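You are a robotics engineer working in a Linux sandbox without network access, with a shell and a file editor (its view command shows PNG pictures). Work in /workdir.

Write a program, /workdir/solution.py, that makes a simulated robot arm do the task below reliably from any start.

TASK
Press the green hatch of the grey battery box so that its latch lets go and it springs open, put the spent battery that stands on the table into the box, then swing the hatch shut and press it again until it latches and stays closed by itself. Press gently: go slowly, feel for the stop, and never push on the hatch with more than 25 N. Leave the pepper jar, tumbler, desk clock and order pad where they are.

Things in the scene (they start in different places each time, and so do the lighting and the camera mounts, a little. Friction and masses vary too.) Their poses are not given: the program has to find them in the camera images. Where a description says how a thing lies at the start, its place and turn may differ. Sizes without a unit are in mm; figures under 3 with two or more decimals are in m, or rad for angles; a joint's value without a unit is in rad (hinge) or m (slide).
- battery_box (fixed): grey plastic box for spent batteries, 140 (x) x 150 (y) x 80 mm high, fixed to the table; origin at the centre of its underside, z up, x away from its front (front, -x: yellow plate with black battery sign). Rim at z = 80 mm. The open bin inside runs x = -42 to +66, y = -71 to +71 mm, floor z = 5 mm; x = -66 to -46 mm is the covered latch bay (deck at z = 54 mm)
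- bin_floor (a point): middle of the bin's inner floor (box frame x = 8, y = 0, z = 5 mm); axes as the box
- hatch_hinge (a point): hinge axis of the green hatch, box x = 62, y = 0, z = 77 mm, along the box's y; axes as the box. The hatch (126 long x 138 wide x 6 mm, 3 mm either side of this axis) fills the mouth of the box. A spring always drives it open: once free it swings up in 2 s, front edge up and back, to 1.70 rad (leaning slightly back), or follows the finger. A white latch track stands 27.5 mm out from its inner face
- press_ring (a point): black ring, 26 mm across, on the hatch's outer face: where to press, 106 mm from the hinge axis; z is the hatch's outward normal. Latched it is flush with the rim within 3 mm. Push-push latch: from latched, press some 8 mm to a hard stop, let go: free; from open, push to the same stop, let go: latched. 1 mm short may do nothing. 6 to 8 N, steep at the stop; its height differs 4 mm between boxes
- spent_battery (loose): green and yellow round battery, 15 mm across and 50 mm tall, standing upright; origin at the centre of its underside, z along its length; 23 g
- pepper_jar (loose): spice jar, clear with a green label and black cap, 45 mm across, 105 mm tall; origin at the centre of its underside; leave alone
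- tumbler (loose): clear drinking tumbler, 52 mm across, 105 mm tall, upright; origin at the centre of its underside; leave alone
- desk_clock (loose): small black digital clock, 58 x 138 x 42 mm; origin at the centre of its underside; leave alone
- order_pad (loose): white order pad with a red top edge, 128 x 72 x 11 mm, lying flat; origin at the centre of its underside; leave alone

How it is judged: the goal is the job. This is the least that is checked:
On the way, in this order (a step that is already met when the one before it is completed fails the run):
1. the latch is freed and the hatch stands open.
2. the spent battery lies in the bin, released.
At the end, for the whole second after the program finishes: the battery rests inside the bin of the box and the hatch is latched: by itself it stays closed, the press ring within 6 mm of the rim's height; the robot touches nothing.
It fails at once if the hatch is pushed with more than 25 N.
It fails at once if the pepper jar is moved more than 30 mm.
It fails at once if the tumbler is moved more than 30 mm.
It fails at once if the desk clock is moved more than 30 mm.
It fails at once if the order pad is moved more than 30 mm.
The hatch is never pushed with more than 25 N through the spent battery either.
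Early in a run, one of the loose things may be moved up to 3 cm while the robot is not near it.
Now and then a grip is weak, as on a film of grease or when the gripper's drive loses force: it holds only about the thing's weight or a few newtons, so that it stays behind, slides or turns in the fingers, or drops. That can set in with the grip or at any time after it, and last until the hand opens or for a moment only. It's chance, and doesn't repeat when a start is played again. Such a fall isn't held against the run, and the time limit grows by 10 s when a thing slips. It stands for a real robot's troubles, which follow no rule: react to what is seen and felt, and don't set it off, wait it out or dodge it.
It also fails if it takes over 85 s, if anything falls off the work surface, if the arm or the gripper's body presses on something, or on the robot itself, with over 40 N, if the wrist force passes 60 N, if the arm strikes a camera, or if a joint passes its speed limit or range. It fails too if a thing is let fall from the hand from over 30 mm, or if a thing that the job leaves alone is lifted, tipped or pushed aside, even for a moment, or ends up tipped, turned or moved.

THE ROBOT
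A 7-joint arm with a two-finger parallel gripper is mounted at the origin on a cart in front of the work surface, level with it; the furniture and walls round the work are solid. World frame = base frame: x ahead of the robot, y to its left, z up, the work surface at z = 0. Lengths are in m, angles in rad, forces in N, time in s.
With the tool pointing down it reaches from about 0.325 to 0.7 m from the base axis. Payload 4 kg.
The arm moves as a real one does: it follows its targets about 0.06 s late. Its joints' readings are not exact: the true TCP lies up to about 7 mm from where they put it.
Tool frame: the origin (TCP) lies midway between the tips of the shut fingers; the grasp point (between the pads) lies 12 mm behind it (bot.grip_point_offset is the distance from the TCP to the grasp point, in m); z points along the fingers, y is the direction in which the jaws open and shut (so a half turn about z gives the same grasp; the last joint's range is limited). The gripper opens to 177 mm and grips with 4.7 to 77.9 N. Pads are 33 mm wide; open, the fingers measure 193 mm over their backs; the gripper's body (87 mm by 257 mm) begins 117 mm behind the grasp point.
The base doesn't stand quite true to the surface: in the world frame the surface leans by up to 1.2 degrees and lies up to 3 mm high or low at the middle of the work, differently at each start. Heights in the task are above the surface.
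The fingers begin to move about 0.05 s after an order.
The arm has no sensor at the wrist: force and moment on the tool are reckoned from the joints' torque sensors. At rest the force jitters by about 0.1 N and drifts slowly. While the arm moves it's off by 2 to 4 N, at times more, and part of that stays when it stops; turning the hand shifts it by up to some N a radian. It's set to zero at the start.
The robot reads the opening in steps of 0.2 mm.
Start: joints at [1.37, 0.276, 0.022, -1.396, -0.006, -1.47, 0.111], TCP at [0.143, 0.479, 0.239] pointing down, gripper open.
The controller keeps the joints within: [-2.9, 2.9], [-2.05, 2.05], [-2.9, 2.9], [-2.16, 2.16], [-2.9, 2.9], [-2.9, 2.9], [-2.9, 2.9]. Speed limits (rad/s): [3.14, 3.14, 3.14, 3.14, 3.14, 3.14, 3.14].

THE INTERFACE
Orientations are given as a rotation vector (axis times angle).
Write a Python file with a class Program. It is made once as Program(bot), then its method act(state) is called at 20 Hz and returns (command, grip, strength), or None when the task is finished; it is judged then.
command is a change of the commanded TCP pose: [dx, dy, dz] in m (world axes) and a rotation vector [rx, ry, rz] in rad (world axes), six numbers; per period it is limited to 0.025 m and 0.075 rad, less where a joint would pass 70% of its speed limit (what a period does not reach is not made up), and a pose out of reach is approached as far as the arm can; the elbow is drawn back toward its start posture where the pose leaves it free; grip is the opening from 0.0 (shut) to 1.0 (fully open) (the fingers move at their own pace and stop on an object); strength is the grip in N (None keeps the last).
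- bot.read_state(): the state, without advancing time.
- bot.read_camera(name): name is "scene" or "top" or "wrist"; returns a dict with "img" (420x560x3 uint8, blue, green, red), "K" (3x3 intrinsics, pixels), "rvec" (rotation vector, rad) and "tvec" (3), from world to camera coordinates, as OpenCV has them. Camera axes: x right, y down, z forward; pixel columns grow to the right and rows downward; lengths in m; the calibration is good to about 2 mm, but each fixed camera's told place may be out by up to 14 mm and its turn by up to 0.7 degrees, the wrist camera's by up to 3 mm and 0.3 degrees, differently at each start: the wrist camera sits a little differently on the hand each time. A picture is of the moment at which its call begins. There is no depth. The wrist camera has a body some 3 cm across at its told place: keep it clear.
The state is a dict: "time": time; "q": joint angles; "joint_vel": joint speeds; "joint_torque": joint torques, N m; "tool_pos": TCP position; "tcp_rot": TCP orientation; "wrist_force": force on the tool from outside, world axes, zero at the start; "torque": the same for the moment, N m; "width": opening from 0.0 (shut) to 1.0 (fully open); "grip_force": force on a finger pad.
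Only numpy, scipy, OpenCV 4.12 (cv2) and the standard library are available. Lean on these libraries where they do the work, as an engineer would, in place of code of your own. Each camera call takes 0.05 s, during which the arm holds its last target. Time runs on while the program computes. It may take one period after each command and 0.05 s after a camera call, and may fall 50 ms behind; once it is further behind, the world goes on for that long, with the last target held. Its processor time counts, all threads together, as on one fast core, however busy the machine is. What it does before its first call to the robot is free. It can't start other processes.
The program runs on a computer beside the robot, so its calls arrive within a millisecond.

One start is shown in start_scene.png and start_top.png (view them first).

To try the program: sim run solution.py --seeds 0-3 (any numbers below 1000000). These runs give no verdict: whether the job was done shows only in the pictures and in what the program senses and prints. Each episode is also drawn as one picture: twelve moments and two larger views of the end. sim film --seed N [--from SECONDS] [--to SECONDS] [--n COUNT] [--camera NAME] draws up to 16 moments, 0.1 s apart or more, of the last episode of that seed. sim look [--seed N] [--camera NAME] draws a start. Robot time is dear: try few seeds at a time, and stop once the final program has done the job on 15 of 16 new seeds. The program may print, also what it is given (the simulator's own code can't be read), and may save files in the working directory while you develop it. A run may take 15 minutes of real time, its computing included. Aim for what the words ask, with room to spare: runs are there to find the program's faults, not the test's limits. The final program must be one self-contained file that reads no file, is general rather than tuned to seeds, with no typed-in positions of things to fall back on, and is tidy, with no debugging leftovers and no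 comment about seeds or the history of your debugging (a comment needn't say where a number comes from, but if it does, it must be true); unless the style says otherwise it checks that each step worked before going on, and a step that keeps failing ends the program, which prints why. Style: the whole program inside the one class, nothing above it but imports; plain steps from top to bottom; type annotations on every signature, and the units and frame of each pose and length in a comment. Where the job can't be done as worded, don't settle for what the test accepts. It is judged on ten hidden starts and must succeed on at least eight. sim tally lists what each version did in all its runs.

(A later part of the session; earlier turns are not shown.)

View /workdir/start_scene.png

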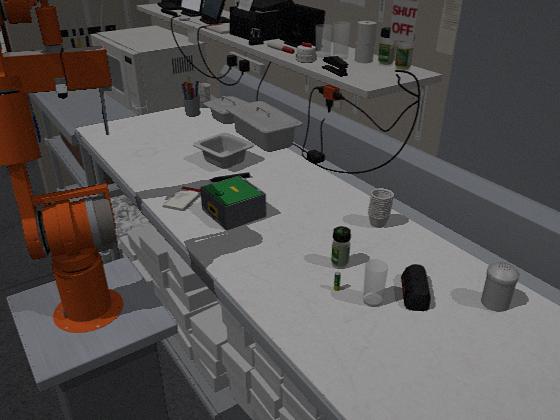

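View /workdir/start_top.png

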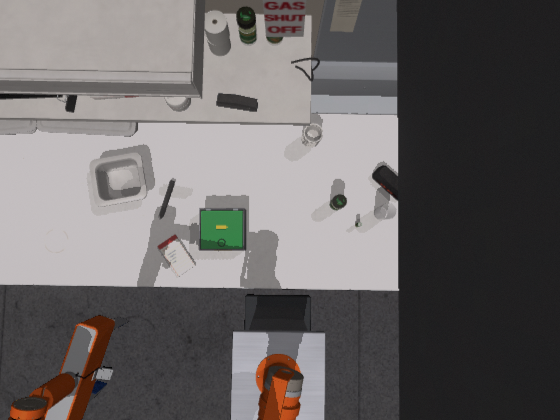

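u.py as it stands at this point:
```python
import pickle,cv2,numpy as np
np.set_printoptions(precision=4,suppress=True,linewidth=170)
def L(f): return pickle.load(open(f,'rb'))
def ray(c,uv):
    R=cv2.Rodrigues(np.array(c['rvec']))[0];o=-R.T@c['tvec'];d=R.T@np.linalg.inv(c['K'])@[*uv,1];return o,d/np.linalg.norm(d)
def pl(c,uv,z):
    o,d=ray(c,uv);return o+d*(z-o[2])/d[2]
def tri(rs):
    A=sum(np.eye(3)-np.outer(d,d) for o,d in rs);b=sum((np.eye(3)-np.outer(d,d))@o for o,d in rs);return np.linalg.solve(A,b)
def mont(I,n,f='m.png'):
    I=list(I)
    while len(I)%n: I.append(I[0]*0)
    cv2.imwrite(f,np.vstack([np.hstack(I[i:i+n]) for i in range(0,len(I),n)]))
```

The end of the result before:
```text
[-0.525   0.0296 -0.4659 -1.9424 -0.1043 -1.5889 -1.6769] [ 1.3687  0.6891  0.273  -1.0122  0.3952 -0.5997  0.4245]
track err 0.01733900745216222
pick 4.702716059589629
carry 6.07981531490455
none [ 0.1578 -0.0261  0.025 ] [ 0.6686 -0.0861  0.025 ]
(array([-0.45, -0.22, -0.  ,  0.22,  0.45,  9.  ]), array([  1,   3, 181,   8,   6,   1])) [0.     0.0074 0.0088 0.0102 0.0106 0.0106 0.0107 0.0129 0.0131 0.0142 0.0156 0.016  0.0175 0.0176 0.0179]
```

```bash
cd /workdir; python3 - <<'E'
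import ast
t=ast.parse(open('solution.py').read())
print([type(n).__name__ for n in t.body])
print([f.name for f in ast.walk(t) if isinstance(f,ast.FunctionDef) and (f.returns is None or any(a.annotation is None and a.arg!='self' for a in f.args.args))])
E
awk 'length>120' solution.py; sed -n '/def see_battery/,$p' solution.py; sim run solution.py --seeds 200-204 | grep -v printed
```

```text
['ImportFrom', 'ImportFrom', 'Import', 'Import', 'ImportFrom', 'ImportFrom', 'ImportFrom', 'ClassDef']
[]
    def see_battery(self, camera: dict, in_bin: bool = False) -> tuple | None:
        """The battery's centre (m, world) and unit axis (world), on the table or else in the bin.

        Every yellow patch beside green is compared with a standing and a lying battery.
        """
        ground = self.box_pos[2] + self.FLOOR if in_bin else 0.0  # m, world z
        meeting = np.minimum(np.sqrt(camera["yellow"]), cv2.dilate(camera["green"], np.ones((9, 9))))
        meeting = cv2.GaussianBlur(meeting, (0, 0), 1.0)
        rows, columns = np.nonzero((meeting == cv2.dilate(meeting, np.ones((13, 13)))) & (meeting > 0.015))
        order = np.argsort(-meeting[rows, columns])
        # Where the battery's yellow foot may be (m, world), the likeliest first.
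        feet = self.unproject(camera, np.column_stack([columns, rows])[order], ground + self.RADIUS)
        x, y, _ = self.to_box(feet).T  # m, box
        if in_bin:
            wanted = (x > self.BIN_X[0] - 0.004) & (x < self.BIN_X[1] + 0.004) & (abs(y) < self.BIN_Y + 0.004)
        else:
            in_reach = (feet[:, 0] > 0.27) & (np.hypot(feet[:, 0], feet[:, 1]) < 0.8)
            wanted = in_reach & (np.maximum(abs(x), abs(y)) > 0.07)
        turns = np.linspace(0, 2 * np.pi, 24, endpoint=False)
        lying = np.column_stack([np.cos(turns), np.sin(turns), np.zeros(24)])
        # Against the dark bin only the colours tell.
        channels = self.CHANNELS[:2] if in_bin else self.CHANNELS
        best, found = 0.66, None
        for foot in feet[wanted][:10]:
            poses = [(np.append(foot[:2], ground + self.LENGTH / 2), np.array([0.0, 0.0, 1.0]))]
            body = foot + lying[:, None] * np.linspace(0.012, 0.036, 5)[:, None]
            greenest = np.argsort(-self.sample(camera, "green", body).sum(axis=1))[:4]
            poses += [(foot + axis * (self.LENGTH / 2 - 0.7 * self.BAND), axis) for axis in lying[greenest]]
            for centre, axis in poses:
                score, centre = self.match_battery(camera, centre, axis, channels)
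                if score > best:
                    best, found = score, (centre, axis)
        return found

    def match_battery(
        self, camera: dict, centre: np.ndarray, axis: np.ndarray, channels: tuple[str, ...]
    ) -> tuple[float, np.ndarray]:
        """Draws a battery in this pose and slides the drawing a few pixels over the picture.

        Returns the best correlation (at most 1) and the centre (m, world) that gives it.
        """
        fine, margin, slide = 4, 5, 7  # oversampling; border and search range in pixels
        turns = np.linspace(0, 2 * np.pi, 20, endpoint=False)
        across = np.linalg.svd(axis[None])[2][1:]
        ring = self.RADIUS * np.column_stack([np.cos(turns), np.sin(turns)]) @ across  # m, world axes
        stations = np.array([0.0, self.BAND, self.LENGTH]) - self.LENGTH / 2  # m along the axis
        rings = self.project(camera, centre + ring + stations[:, None, None] * axis)
        corner = np.floor(rings.min(axis=(0, 1))) - margin
        size = (np.ceil(rings.max(axis=(0, 1))) + margin + 1 - corner).astype(int)
        rings = ((rings - corner + 0.5) * fine).astype(np.int32)

        # Painted from far to near, in the channels green, yellow, dark.
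        layers = [(rings[:2], (0, 1, 0.8)), (rings[1:], (1, 0, 1)), (rings[2], (0, 0, 0.2))]
        if (camera["place"] - centre) @ axis < self.LENGTH / 2:
            layers = [layers[1], layers[0]]
        drawing = np.zeros((size[1] * fine, size[0] * fine, 3), np.float32)
        for outline, colour in layers:
            cv2.fillConvexPoly(drawing, cv2.convexHull(outline.reshape(-1, 2)), colour)
        drawing = cv2.resize(drawing, tuple(size), interpolation=cv2.INTER_AREA)
        disc = cv2.getStructuringElement(cv2.MORPH_ELLIPSE, (2 * margin - 1,) * 2)
        mask = cv2.dilate((drawing[..., 2] > 0).astype(np.float32), disc)
        drawing = cv2.GaussianBlur(drawing, (0, 0), 1.0)

        scores = np.zeros((2 * slide + 1,) * 2)
        for channel, template in zip(channels, cv2.split(drawing)):
            window = cv2.getRectSubPix(camera[channel], tuple(size + 2 * slide), tuple(corner + (size - 1) / 2))
            score = cv2.matchTemplate(window, template, cv2.TM_CCOEFF_NORMED, mask=mask)
            scores += np.where(abs(score) <= 1, score, 0) / len(channels)  # a blank window has no correlation
        _, best, _, shift = cv2.minMaxLoc(scores)
        return best, self.unproject(camera, self.project(camera, centre) + shift - slide, centre[2])

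    def see_obstacles(self, wrist: dict, scene: dict, centre: np.ndarray) -> tuple[np.ndarray, np.ndarray]:
        """What stands round centre (m, world), as two sets of points (m, world).

        The first are the upper edges of solid things; the second are dark patches,
        which may be the clock or a mere shadow.
        """
        # Rim, hatch and latch track in m, box frame; shelf in m, world frame.
        edge = np.linspace(-1.0, 1.0, 15)
        rim = [[0.070 * u, 0.075 * v, self.RIM] for u in edge for v in edge]
        hatch = [self.on_hatch(self.OPEN, self.HATCH[0], v * self.HATCH[1] / 2) for v in edge]
        track = [self.on_hatch(self.OPEN - 0.25, self.HATCH[0], 0.015 * v) for v in edge]
        shelf = [self.SHELF + run * way for way in np.eye(3)[:2] for run in np.arange(0.0, 0.45, 0.015)]
        solid = [self.from_box(rim + hatch + track), shelf, np.add(shelf, [0.0, 0.0, 0.06])]

        # The jar and the tumbler: upright cylinders whose outline is darker inside than outside.
        tall, radius = 0.105, 0.026  # m
        steps = np.arange(-0.14, 0.14, 0.004)
        spots = np.stack(np.meshgrid(centre[0] + steps, centre[1] + steps, [0.0]), axis=-1)  # m, world
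        turns = np.linspace(0, 2 * np.pi, 24, endpoint=False)
        normals = np.column_stack([np.cos(turns), np.sin(turns), np.zeros(24)])
        fits = []
        for camera in (wrist, scene):
            far_side = ((spots - camera["place"]) * normals).sum(axis=-1, keepdims=True) > -radius
            ends = spots + far_side * [0.0, 0.0, tall]
            inside, outside = (self.sample(camera, "dark", ends + r * normals) for r in (0.017, 0.031))
            fits.append(((inside - outside) / 0.08).clip(0, 1).mean(axis=-1))
        # The scene camera is less exact, but its side view tells them from shadows.
        scores = ndimage.gaussian_filter(fits[0], 0.6) * (ndimage.maximum_filter(fits[1], 15) > 0.65)
        # Neither can stand where the battery or the box does.
        scores[np.hypot(*np.meshgrid(steps, steps)) < radius + self.RADIUS] = 0
        scores[abs(self.to_box(spots.reshape(-1, 3))).max(axis=1).reshape(scores.shape) < 0.09] = 0
        for _ in range(3):
            if scores.max() < 0.62:
                break
            spot = spots[np.unravel_index(np.argmax(scores), scores.shape)]
            solid.append(spot + radius * normals + [0.0, 0.0, tall])
            scores[np.linalg.norm(spots - spot, axis=-1)[..., 0] < 3 * radius] = 0

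        low = spots.reshape(-1, 3) + [0.0, 0.0, 0.04]  # m, world, at the height of the clock
        apart = np.linalg.norm((low - centre)[:, :2], axis=1) > self.LENGTH / 2
        return np.vstack(solid), low[apart & (self.sample(wrist, "dark", low) > 0.7)]
seed 200: ran (47.17 s, 0.32 s of it while the program computed)
  peaks (forces smoothed over 0.04 s; joint_speed as a share of its limit): {'wrist_N': 15.16, 'joint_speed': 0.33}
    Done: the battery was seen in the bin and the hatch stays shut.
seed 201: ran (45.77 s, 0.32 s of it while the program computed)
  peaks (forces smoothed over 0.04 s; joint_speed as a share of its limit): {'wrist_N': 15.93, 'joint_speed': 0.37}
    Done: the battery was seen in the bin and the hatch stays shut.
seed 202: ran (46.18 s, 0.23 s of it while the program computed)
  peaks (forces smoothed over 0.04 s; joint_speed as a share of its limit): {'wrist_N': 14.35, 'joint_speed': 0.34}
    Done: the battery was seen in the bin and the hatch stays shut.
seed 203: ran (54.09 s, 0.24 s of it while the program computed)
  peaks (forces smoothed over 0.04 s; joint_speed as a share of its limit): {'wrist_N': 15.27, 'joint_speed': 0.36}
    The battery is not in the hand: looking for it again.
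    Done: the battery was seen in the bin and the hatch stays shut.
seed 204: ran (56.42 s, 0.47 s of it while the program computed)
  peaks (forces smoothed over 0.04 s; joint_speed as a share of its limit): {'wrist_N': 15.39, 'joint_speed': 0.46}
    The battery is not in the hand: looking for it again.
    Done: the battery was seen in the bin and the hatch stays shut.
seed 200 drawn, picture: /workdir/pics/film_45_200.png
seed 201 drawn, picture: /workdir/pics/film_45_201.png
seed 202 drawn, picture: /workdir/pics/film_45_202.png
seed 203 drawn, picture: /workdir/pics/film_45_203.png
seed 204 drawn, picture: /workdir/pics/film_45_204.png
5 run
```

```bash
cd /workdir; a=$(sim film --seed 203 --from 19 --to 24.5 --n 12 --camera wrist | cut -d' ' -f2); b=$(sim film --seed 204 --from 19.5 --to 25 --n 12 --camera wrist| cut -d' ' -f2); python3 -c "
from u import *
mont([cv2.imread('$a'),cv2.imread('$b')],1)"
```

View /workdir/m.png

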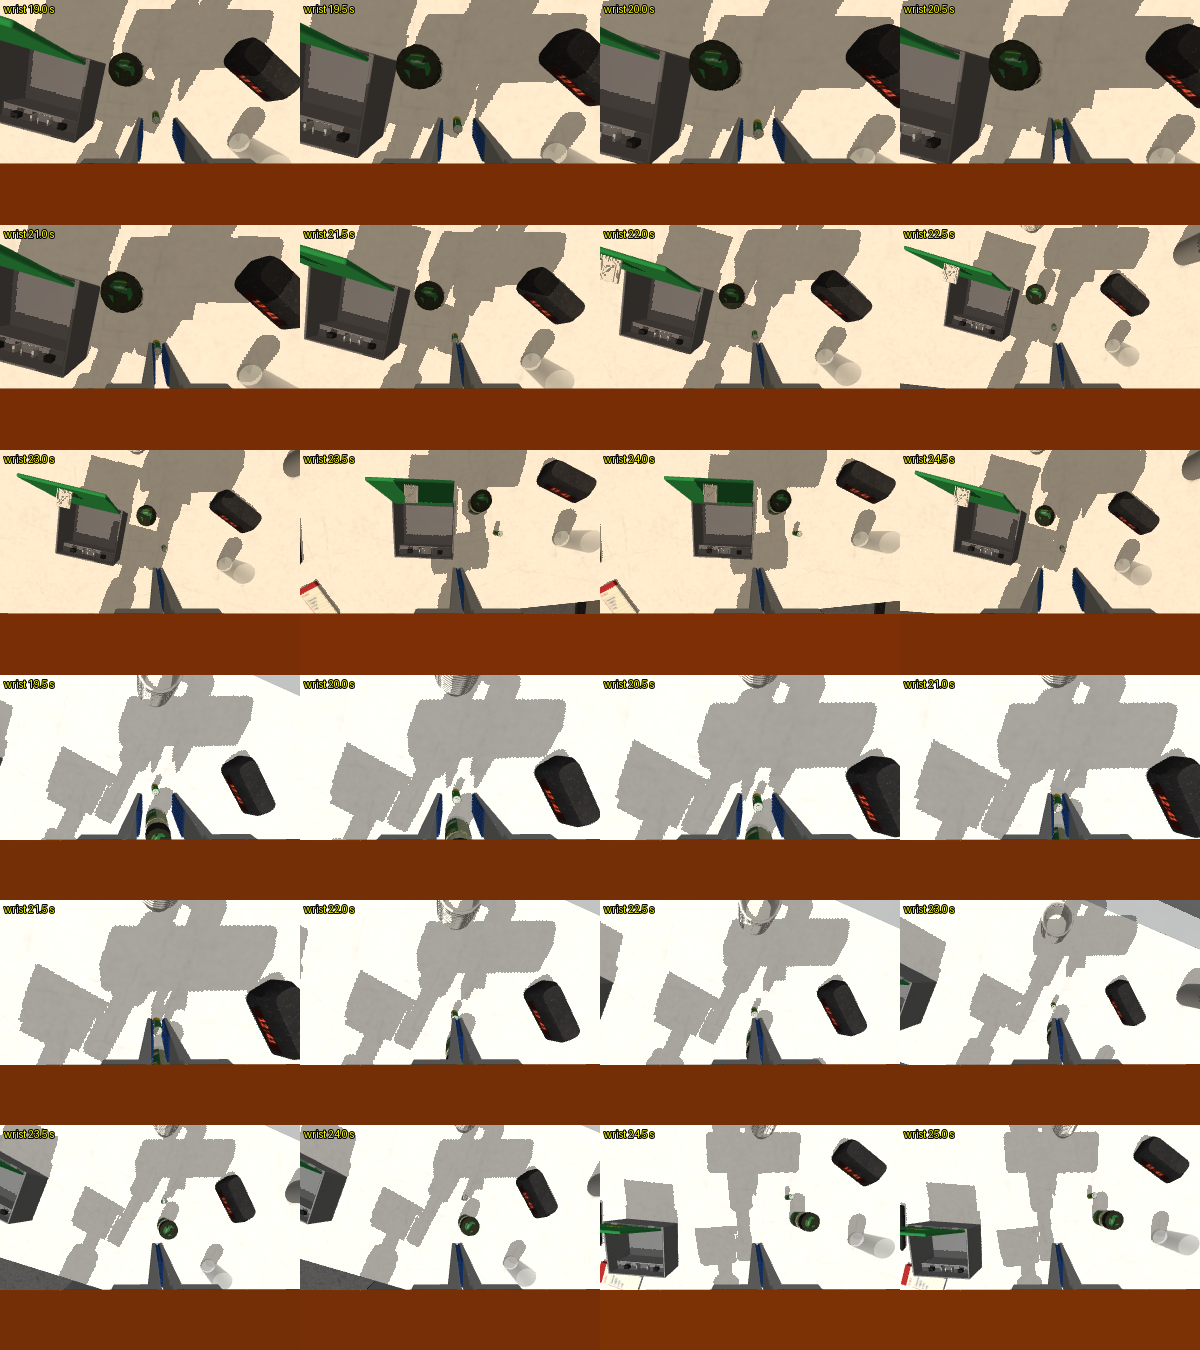

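```bash
cd /workdir; sim run solution.py --seeds 205-210 | grep -v printed | tee o1.txt; grep -q Stopped o1.txt || sim run solution.py --seeds 211-215 | grep -v printed
```

```text
seed 205: ran (46.98 s, 0.33 s of it while the program computed)
  peaks (forces smoothed over 0.04 s; joint_speed as a share of its limit): {'wrist_N': 14.7, 'joint_speed': 0.39}
    Done: the battery was seen in the bin and the hatch stays shut.
seed 206: ran (46.41 s, 0.06 s of it while the program computed)
  peaks (forces smoothed over 0.04 s; joint_speed as a share of its limit): {'wrist_N': 16.51, 'joint_speed': 0.37}
    Done: the battery was seen in the bin and the hatch stays shut.
seed 207: ran (46.59 s, 0.34 s of it while the program computed)
  peaks (forces smoothed over 0.04 s; joint_speed as a share of its limit): {'wrist_N': 15.6, 'joint_speed': 0.33}
    Done: the battery was seen in the bin and the hatch stays shut.
seed 208: ran (46.84 s, 0.14 s of it while the program computed)
  peaks (forces smoothed over 0.04 s; joint_speed as a share of its limit): {'wrist_N': 14.41, 'joint_speed': 0.36}
    Done: the battery was seen in the bin and the hatch stays shut.
seed 209: ran (46.65 s, 0.15 s of it while the program computed)
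  peaks (forces smoothed over 0.04 s; joint_speed as a share of its limit): {'wrist_N': 15.66, 'joint_speed': 0.39}
    Done: the battery was seen in the bin and the hatch stays shut.
seed 210: ran (46.68 s, 0.23 s of it while the program computed)
  peaks (forces smoothed over 0.04 s; joint_speed as a share of its limit): {'wrist_N': 13.73, 'joint_speed': 0.47}
    Done: the battery was seen in the bin and the hatch stays shut.
seed 205 drawn, picture: /workdir/pics/film_51_205.png
seed 206 drawn, picture: /workdir/pics/film_51_206.png
seed 207 drawn, picture: /workdir/pics/film_51_207.png
seed 208 drawn, picture: /workdir/pics/film_51_208.png
seed 209 drawn, picture: /workdir/pics/film_51_209.png
seed 210 drawn, picture: /workdir/pics/film_51_210.png
6 run
seed 211: ran (53.45 s, 0.5 s of it while the program computed)
  peaks (forces smoothed over 0.04 s; joint_speed as a share of its limit): {'wrist_N': 14.9, 'joint_speed': 0.35}
    The battery is not in the hand: looking for it again.
    Done: the battery was seen in the bin and the hatch stays shut.
seed 212: ran (48.72 s, 0.22 s of it while the program computed)
  peaks (forces smoothed over 0.04 s; joint_speed as a share of its limit): {'wrist_N': 15.34, 'joint_speed': 0.35}
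    Done: the battery was seen in the bin and the hatch stays shut.
seed 213: ran (46.26 s, 0.26 s of it while the program computed)
  peaks (forces smoothed over 0.04 s; joint_speed as a share of its limit): {'wrist_N': 15.15, 'joint_speed': 0.36}
    Done: the battery was seen in the bin and the hatch stays shut.
seed 214: ran (46.19 s, 0.39 s of it while the program computed)
  peaks (forces smoothed over 0.04 s; joint_speed as a share of its limit): {'wrist_N': 15.56, 'joint_speed': 0.36}
    Done: the battery was seen in the bin and the hatch stays shut.
seed 215: ran (47.42 s, 0.12 s of it while the program computed)
  peaks (forces smoothed over 0.04 s; joint_speed as a share of its limit): {'wrist_N': 17.5, 'joint_speed': 0.38}
    Done: the battery was seen in the bin and the hatch stays shut.
seed 211 drawn, picture: /workdir/pics/film_56_211.png
seed 212 drawn, picture: /workdir/pics/film_56_212.png
seed 213 drawn, picture: /workdir/pics/film_56_213.png
seed 214 drawn, picture: /workdir/pics/film_56_214.png
seed 215 drawn, picture: /workdir/pics/film_56_215.png
5 run
```

```bash
cd /workdir; a=$(sim film --seed 211 --from 18.5 --to 24 --n 12 --camera wrist | cut -d' ' -f2); cp $a m2.png; python3 - <<'E'
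from u import *
import glob
I=[]
for s in range(200,216):
    f=cv2.imread(glob.glob(f'pics/film_*_{s}.png')[0]);a=f[:225,900:][65:190,80:260];b=f[450:675,900:][65:190,80:260]
    t=np.vstack([np.hstack([a,b]),np.hstack([cv2.convertScaleAbs(cv2.absdiff(a,b),alpha=4),cv2.resize(f[700:1000,84:516],(180,125),interpolation=cv2.INTER_AREA)])])
    I.append(cv2.putText(cv2.resize(t,None,fx=1.4,fy=1.4),str(s),(5,340),0,.6,(0,255,255),2))
mont(I,4)
E
sim tally | tail -12
```

View /workdir/m.png

View /workdir/m2.png

```text
version 1, probe0.py: 14 runs, on seeds 0-13; peak wrist force 1 N, highest fall 0 mm, largest shift of a thing to be left alone 0 mm
version 2, probe1.py: 1 runs, on seeds 1; peak wrist force 17 N, highest fall 0 mm, largest shift of a thing to be left alone 0 mm
version 3, dev.py: 2 runs, on seeds 0-1; peak wrist force 19 N, highest fall 0 mm, largest shift of a thing to be left alone 0 mm
version 4, dev.py: 6 runs, on seeds 2-4,7-8,11; peak wrist force 17 N, highest fall 0 mm, largest shift of a thing to be left alone 0 mm
version 5, dev.py: 2 runs, on seeds 2,7; peak wrist force 17 N, highest fall 0 mm, largest shift of a thing to be left alone 0 mm
version 6, devd.py: 1 runs, on seeds 8; peak wrist force 15 N, highest fall 84 mm, largest shift of a thing to be left alone 0 mm
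version 7, devd.py: 1 runs, on seeds 11; peak wrist force 16 N, highest fall 114 mm, largest shift of a thing to be left alone 0 mm
version 8, devd.py: 1 runs, on seeds 3; peak wrist force 14 N, highest fall 76 mm, largest shift of a thing to be left alone 0 mm
version 9, solution.py: 10 runs, on seeds 100-109; peak wrist force 16 N, highest fall 0 mm, largest shift of a thing to be left alone 0 mm
version 10, dev.py: 1 runs, on seeds 106; peak wrist force 16 N, highest fall 0 mm, largest shift of a thing to be left alone 0 mm
version 11, dev.py: 1 runs, on seeds 106; peak wrist force 16 N, highest fall 0 mm, largest shift of a thing to be left alone 0 mm
version 12, solution.py as it stands: 16 runs, on seeds 200-215; peak wrist force 18 N, highest fall 0 mm, largest shift of a thing to be left alone 0 mm
```

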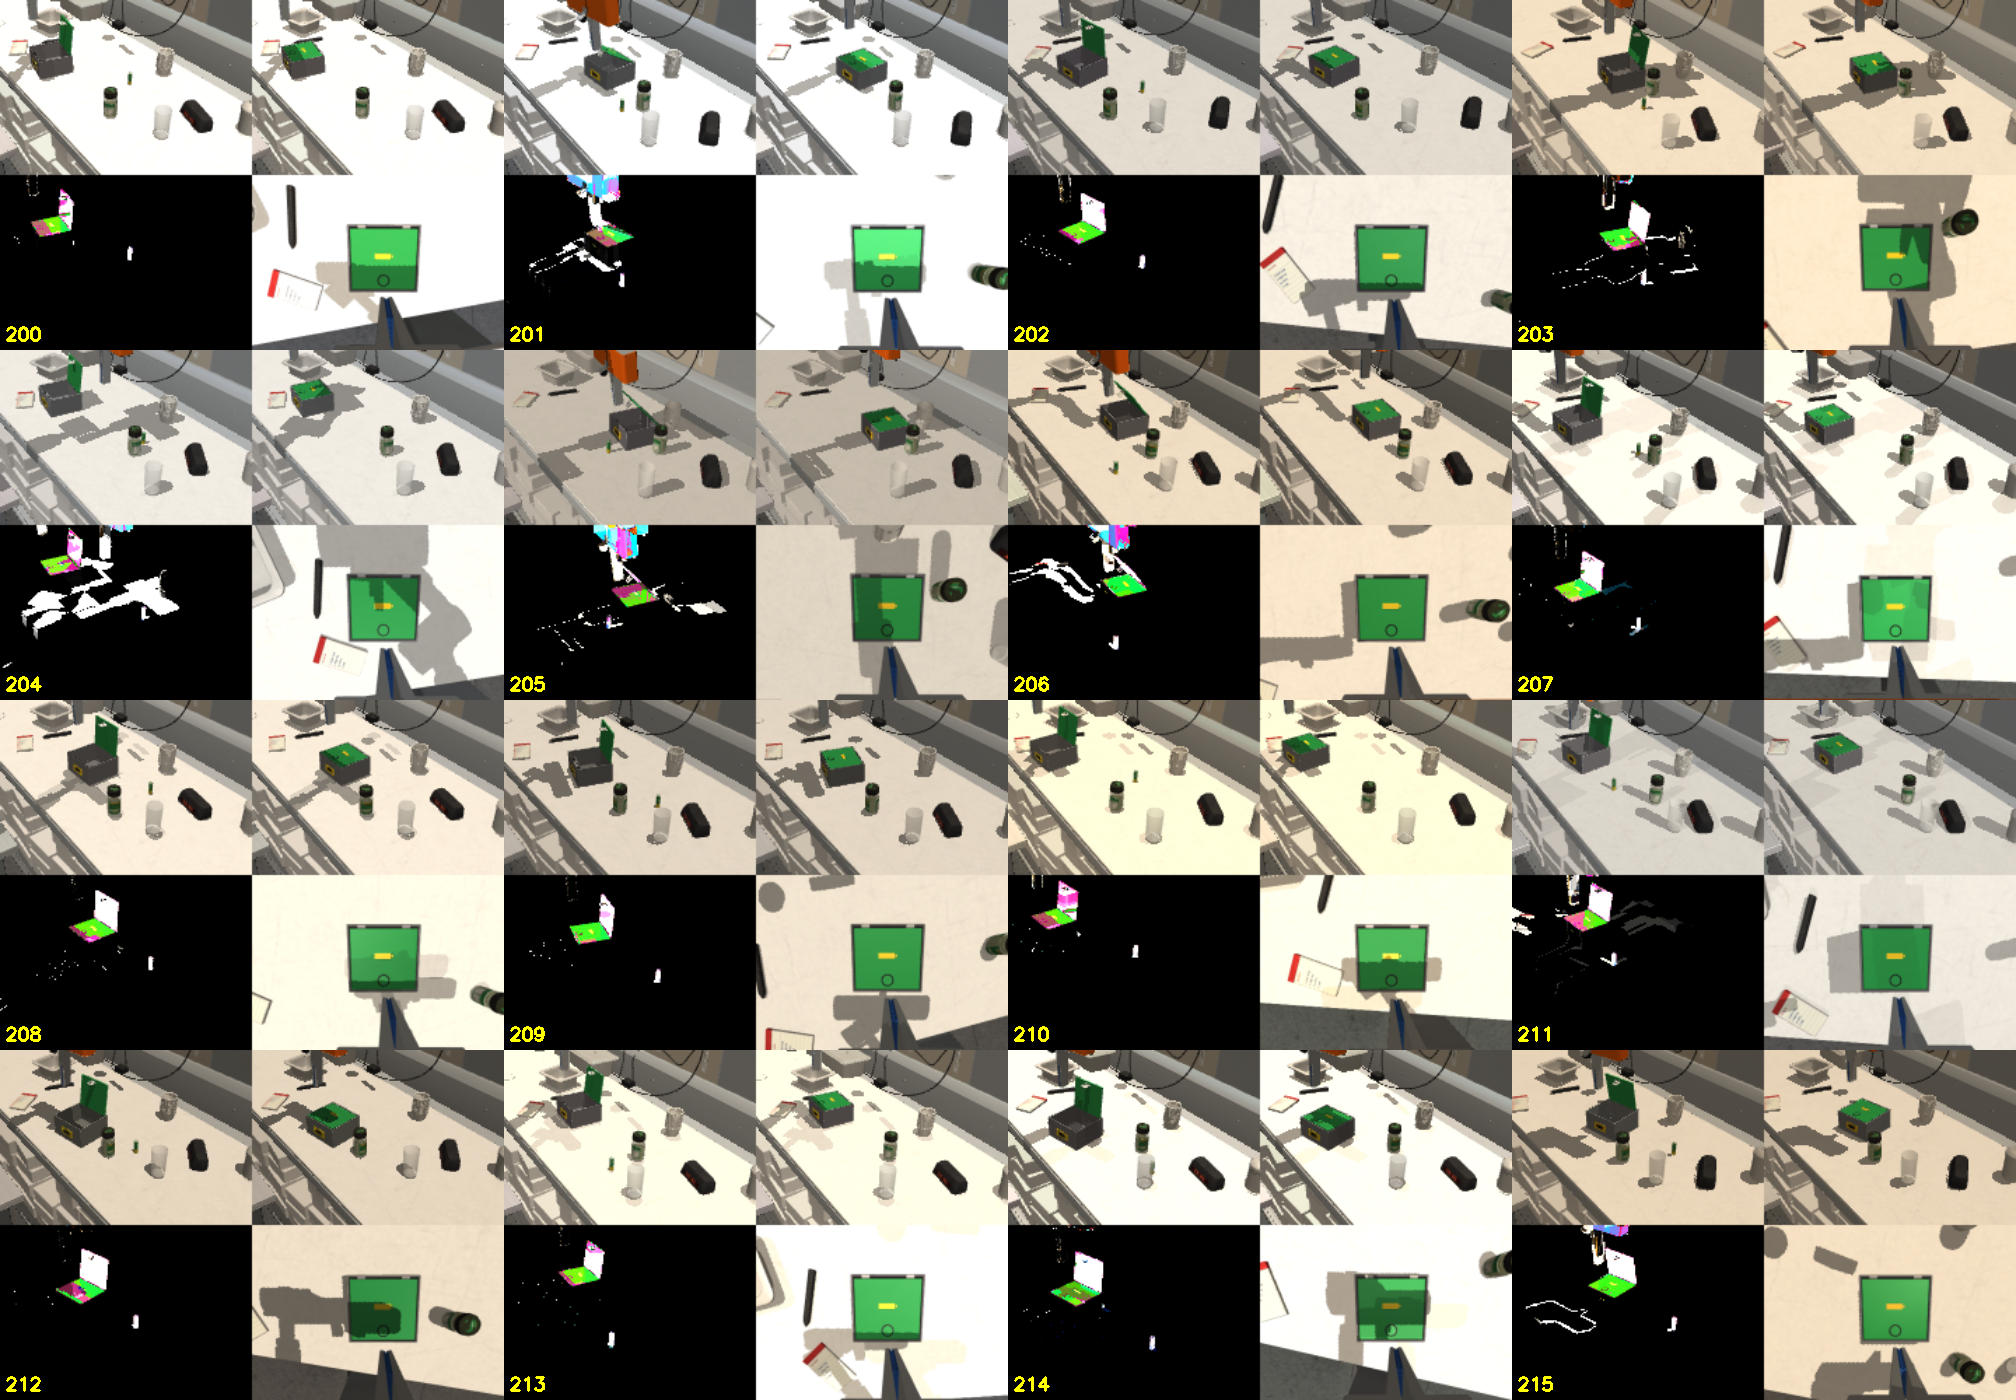

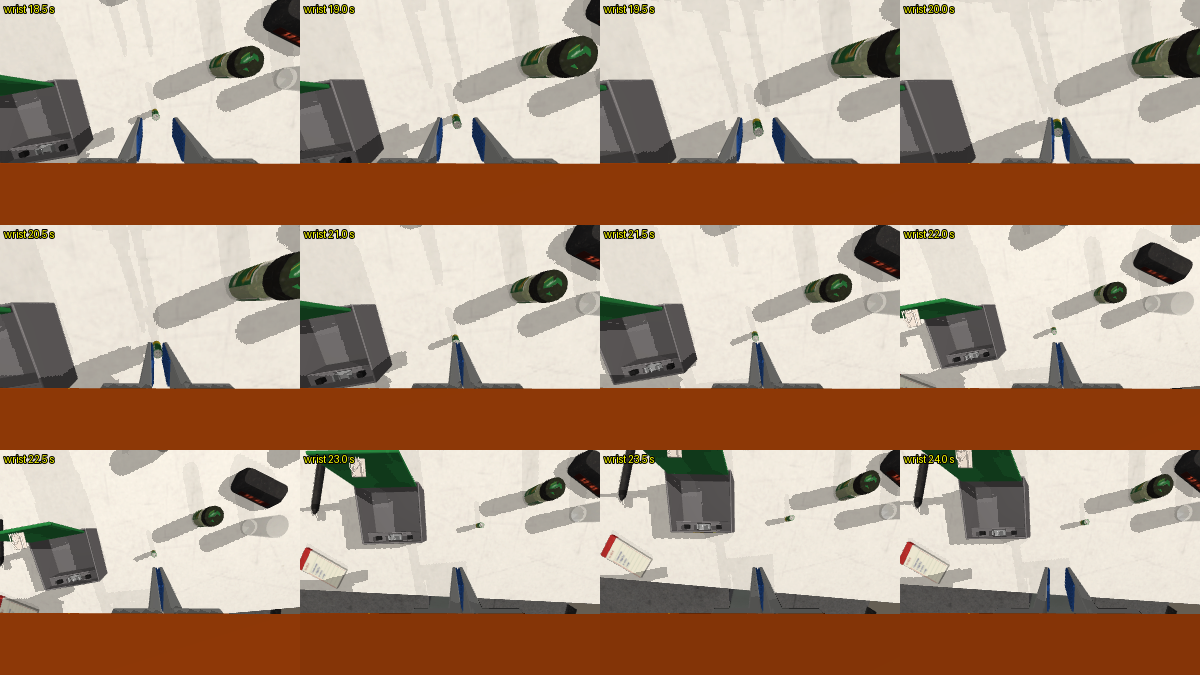

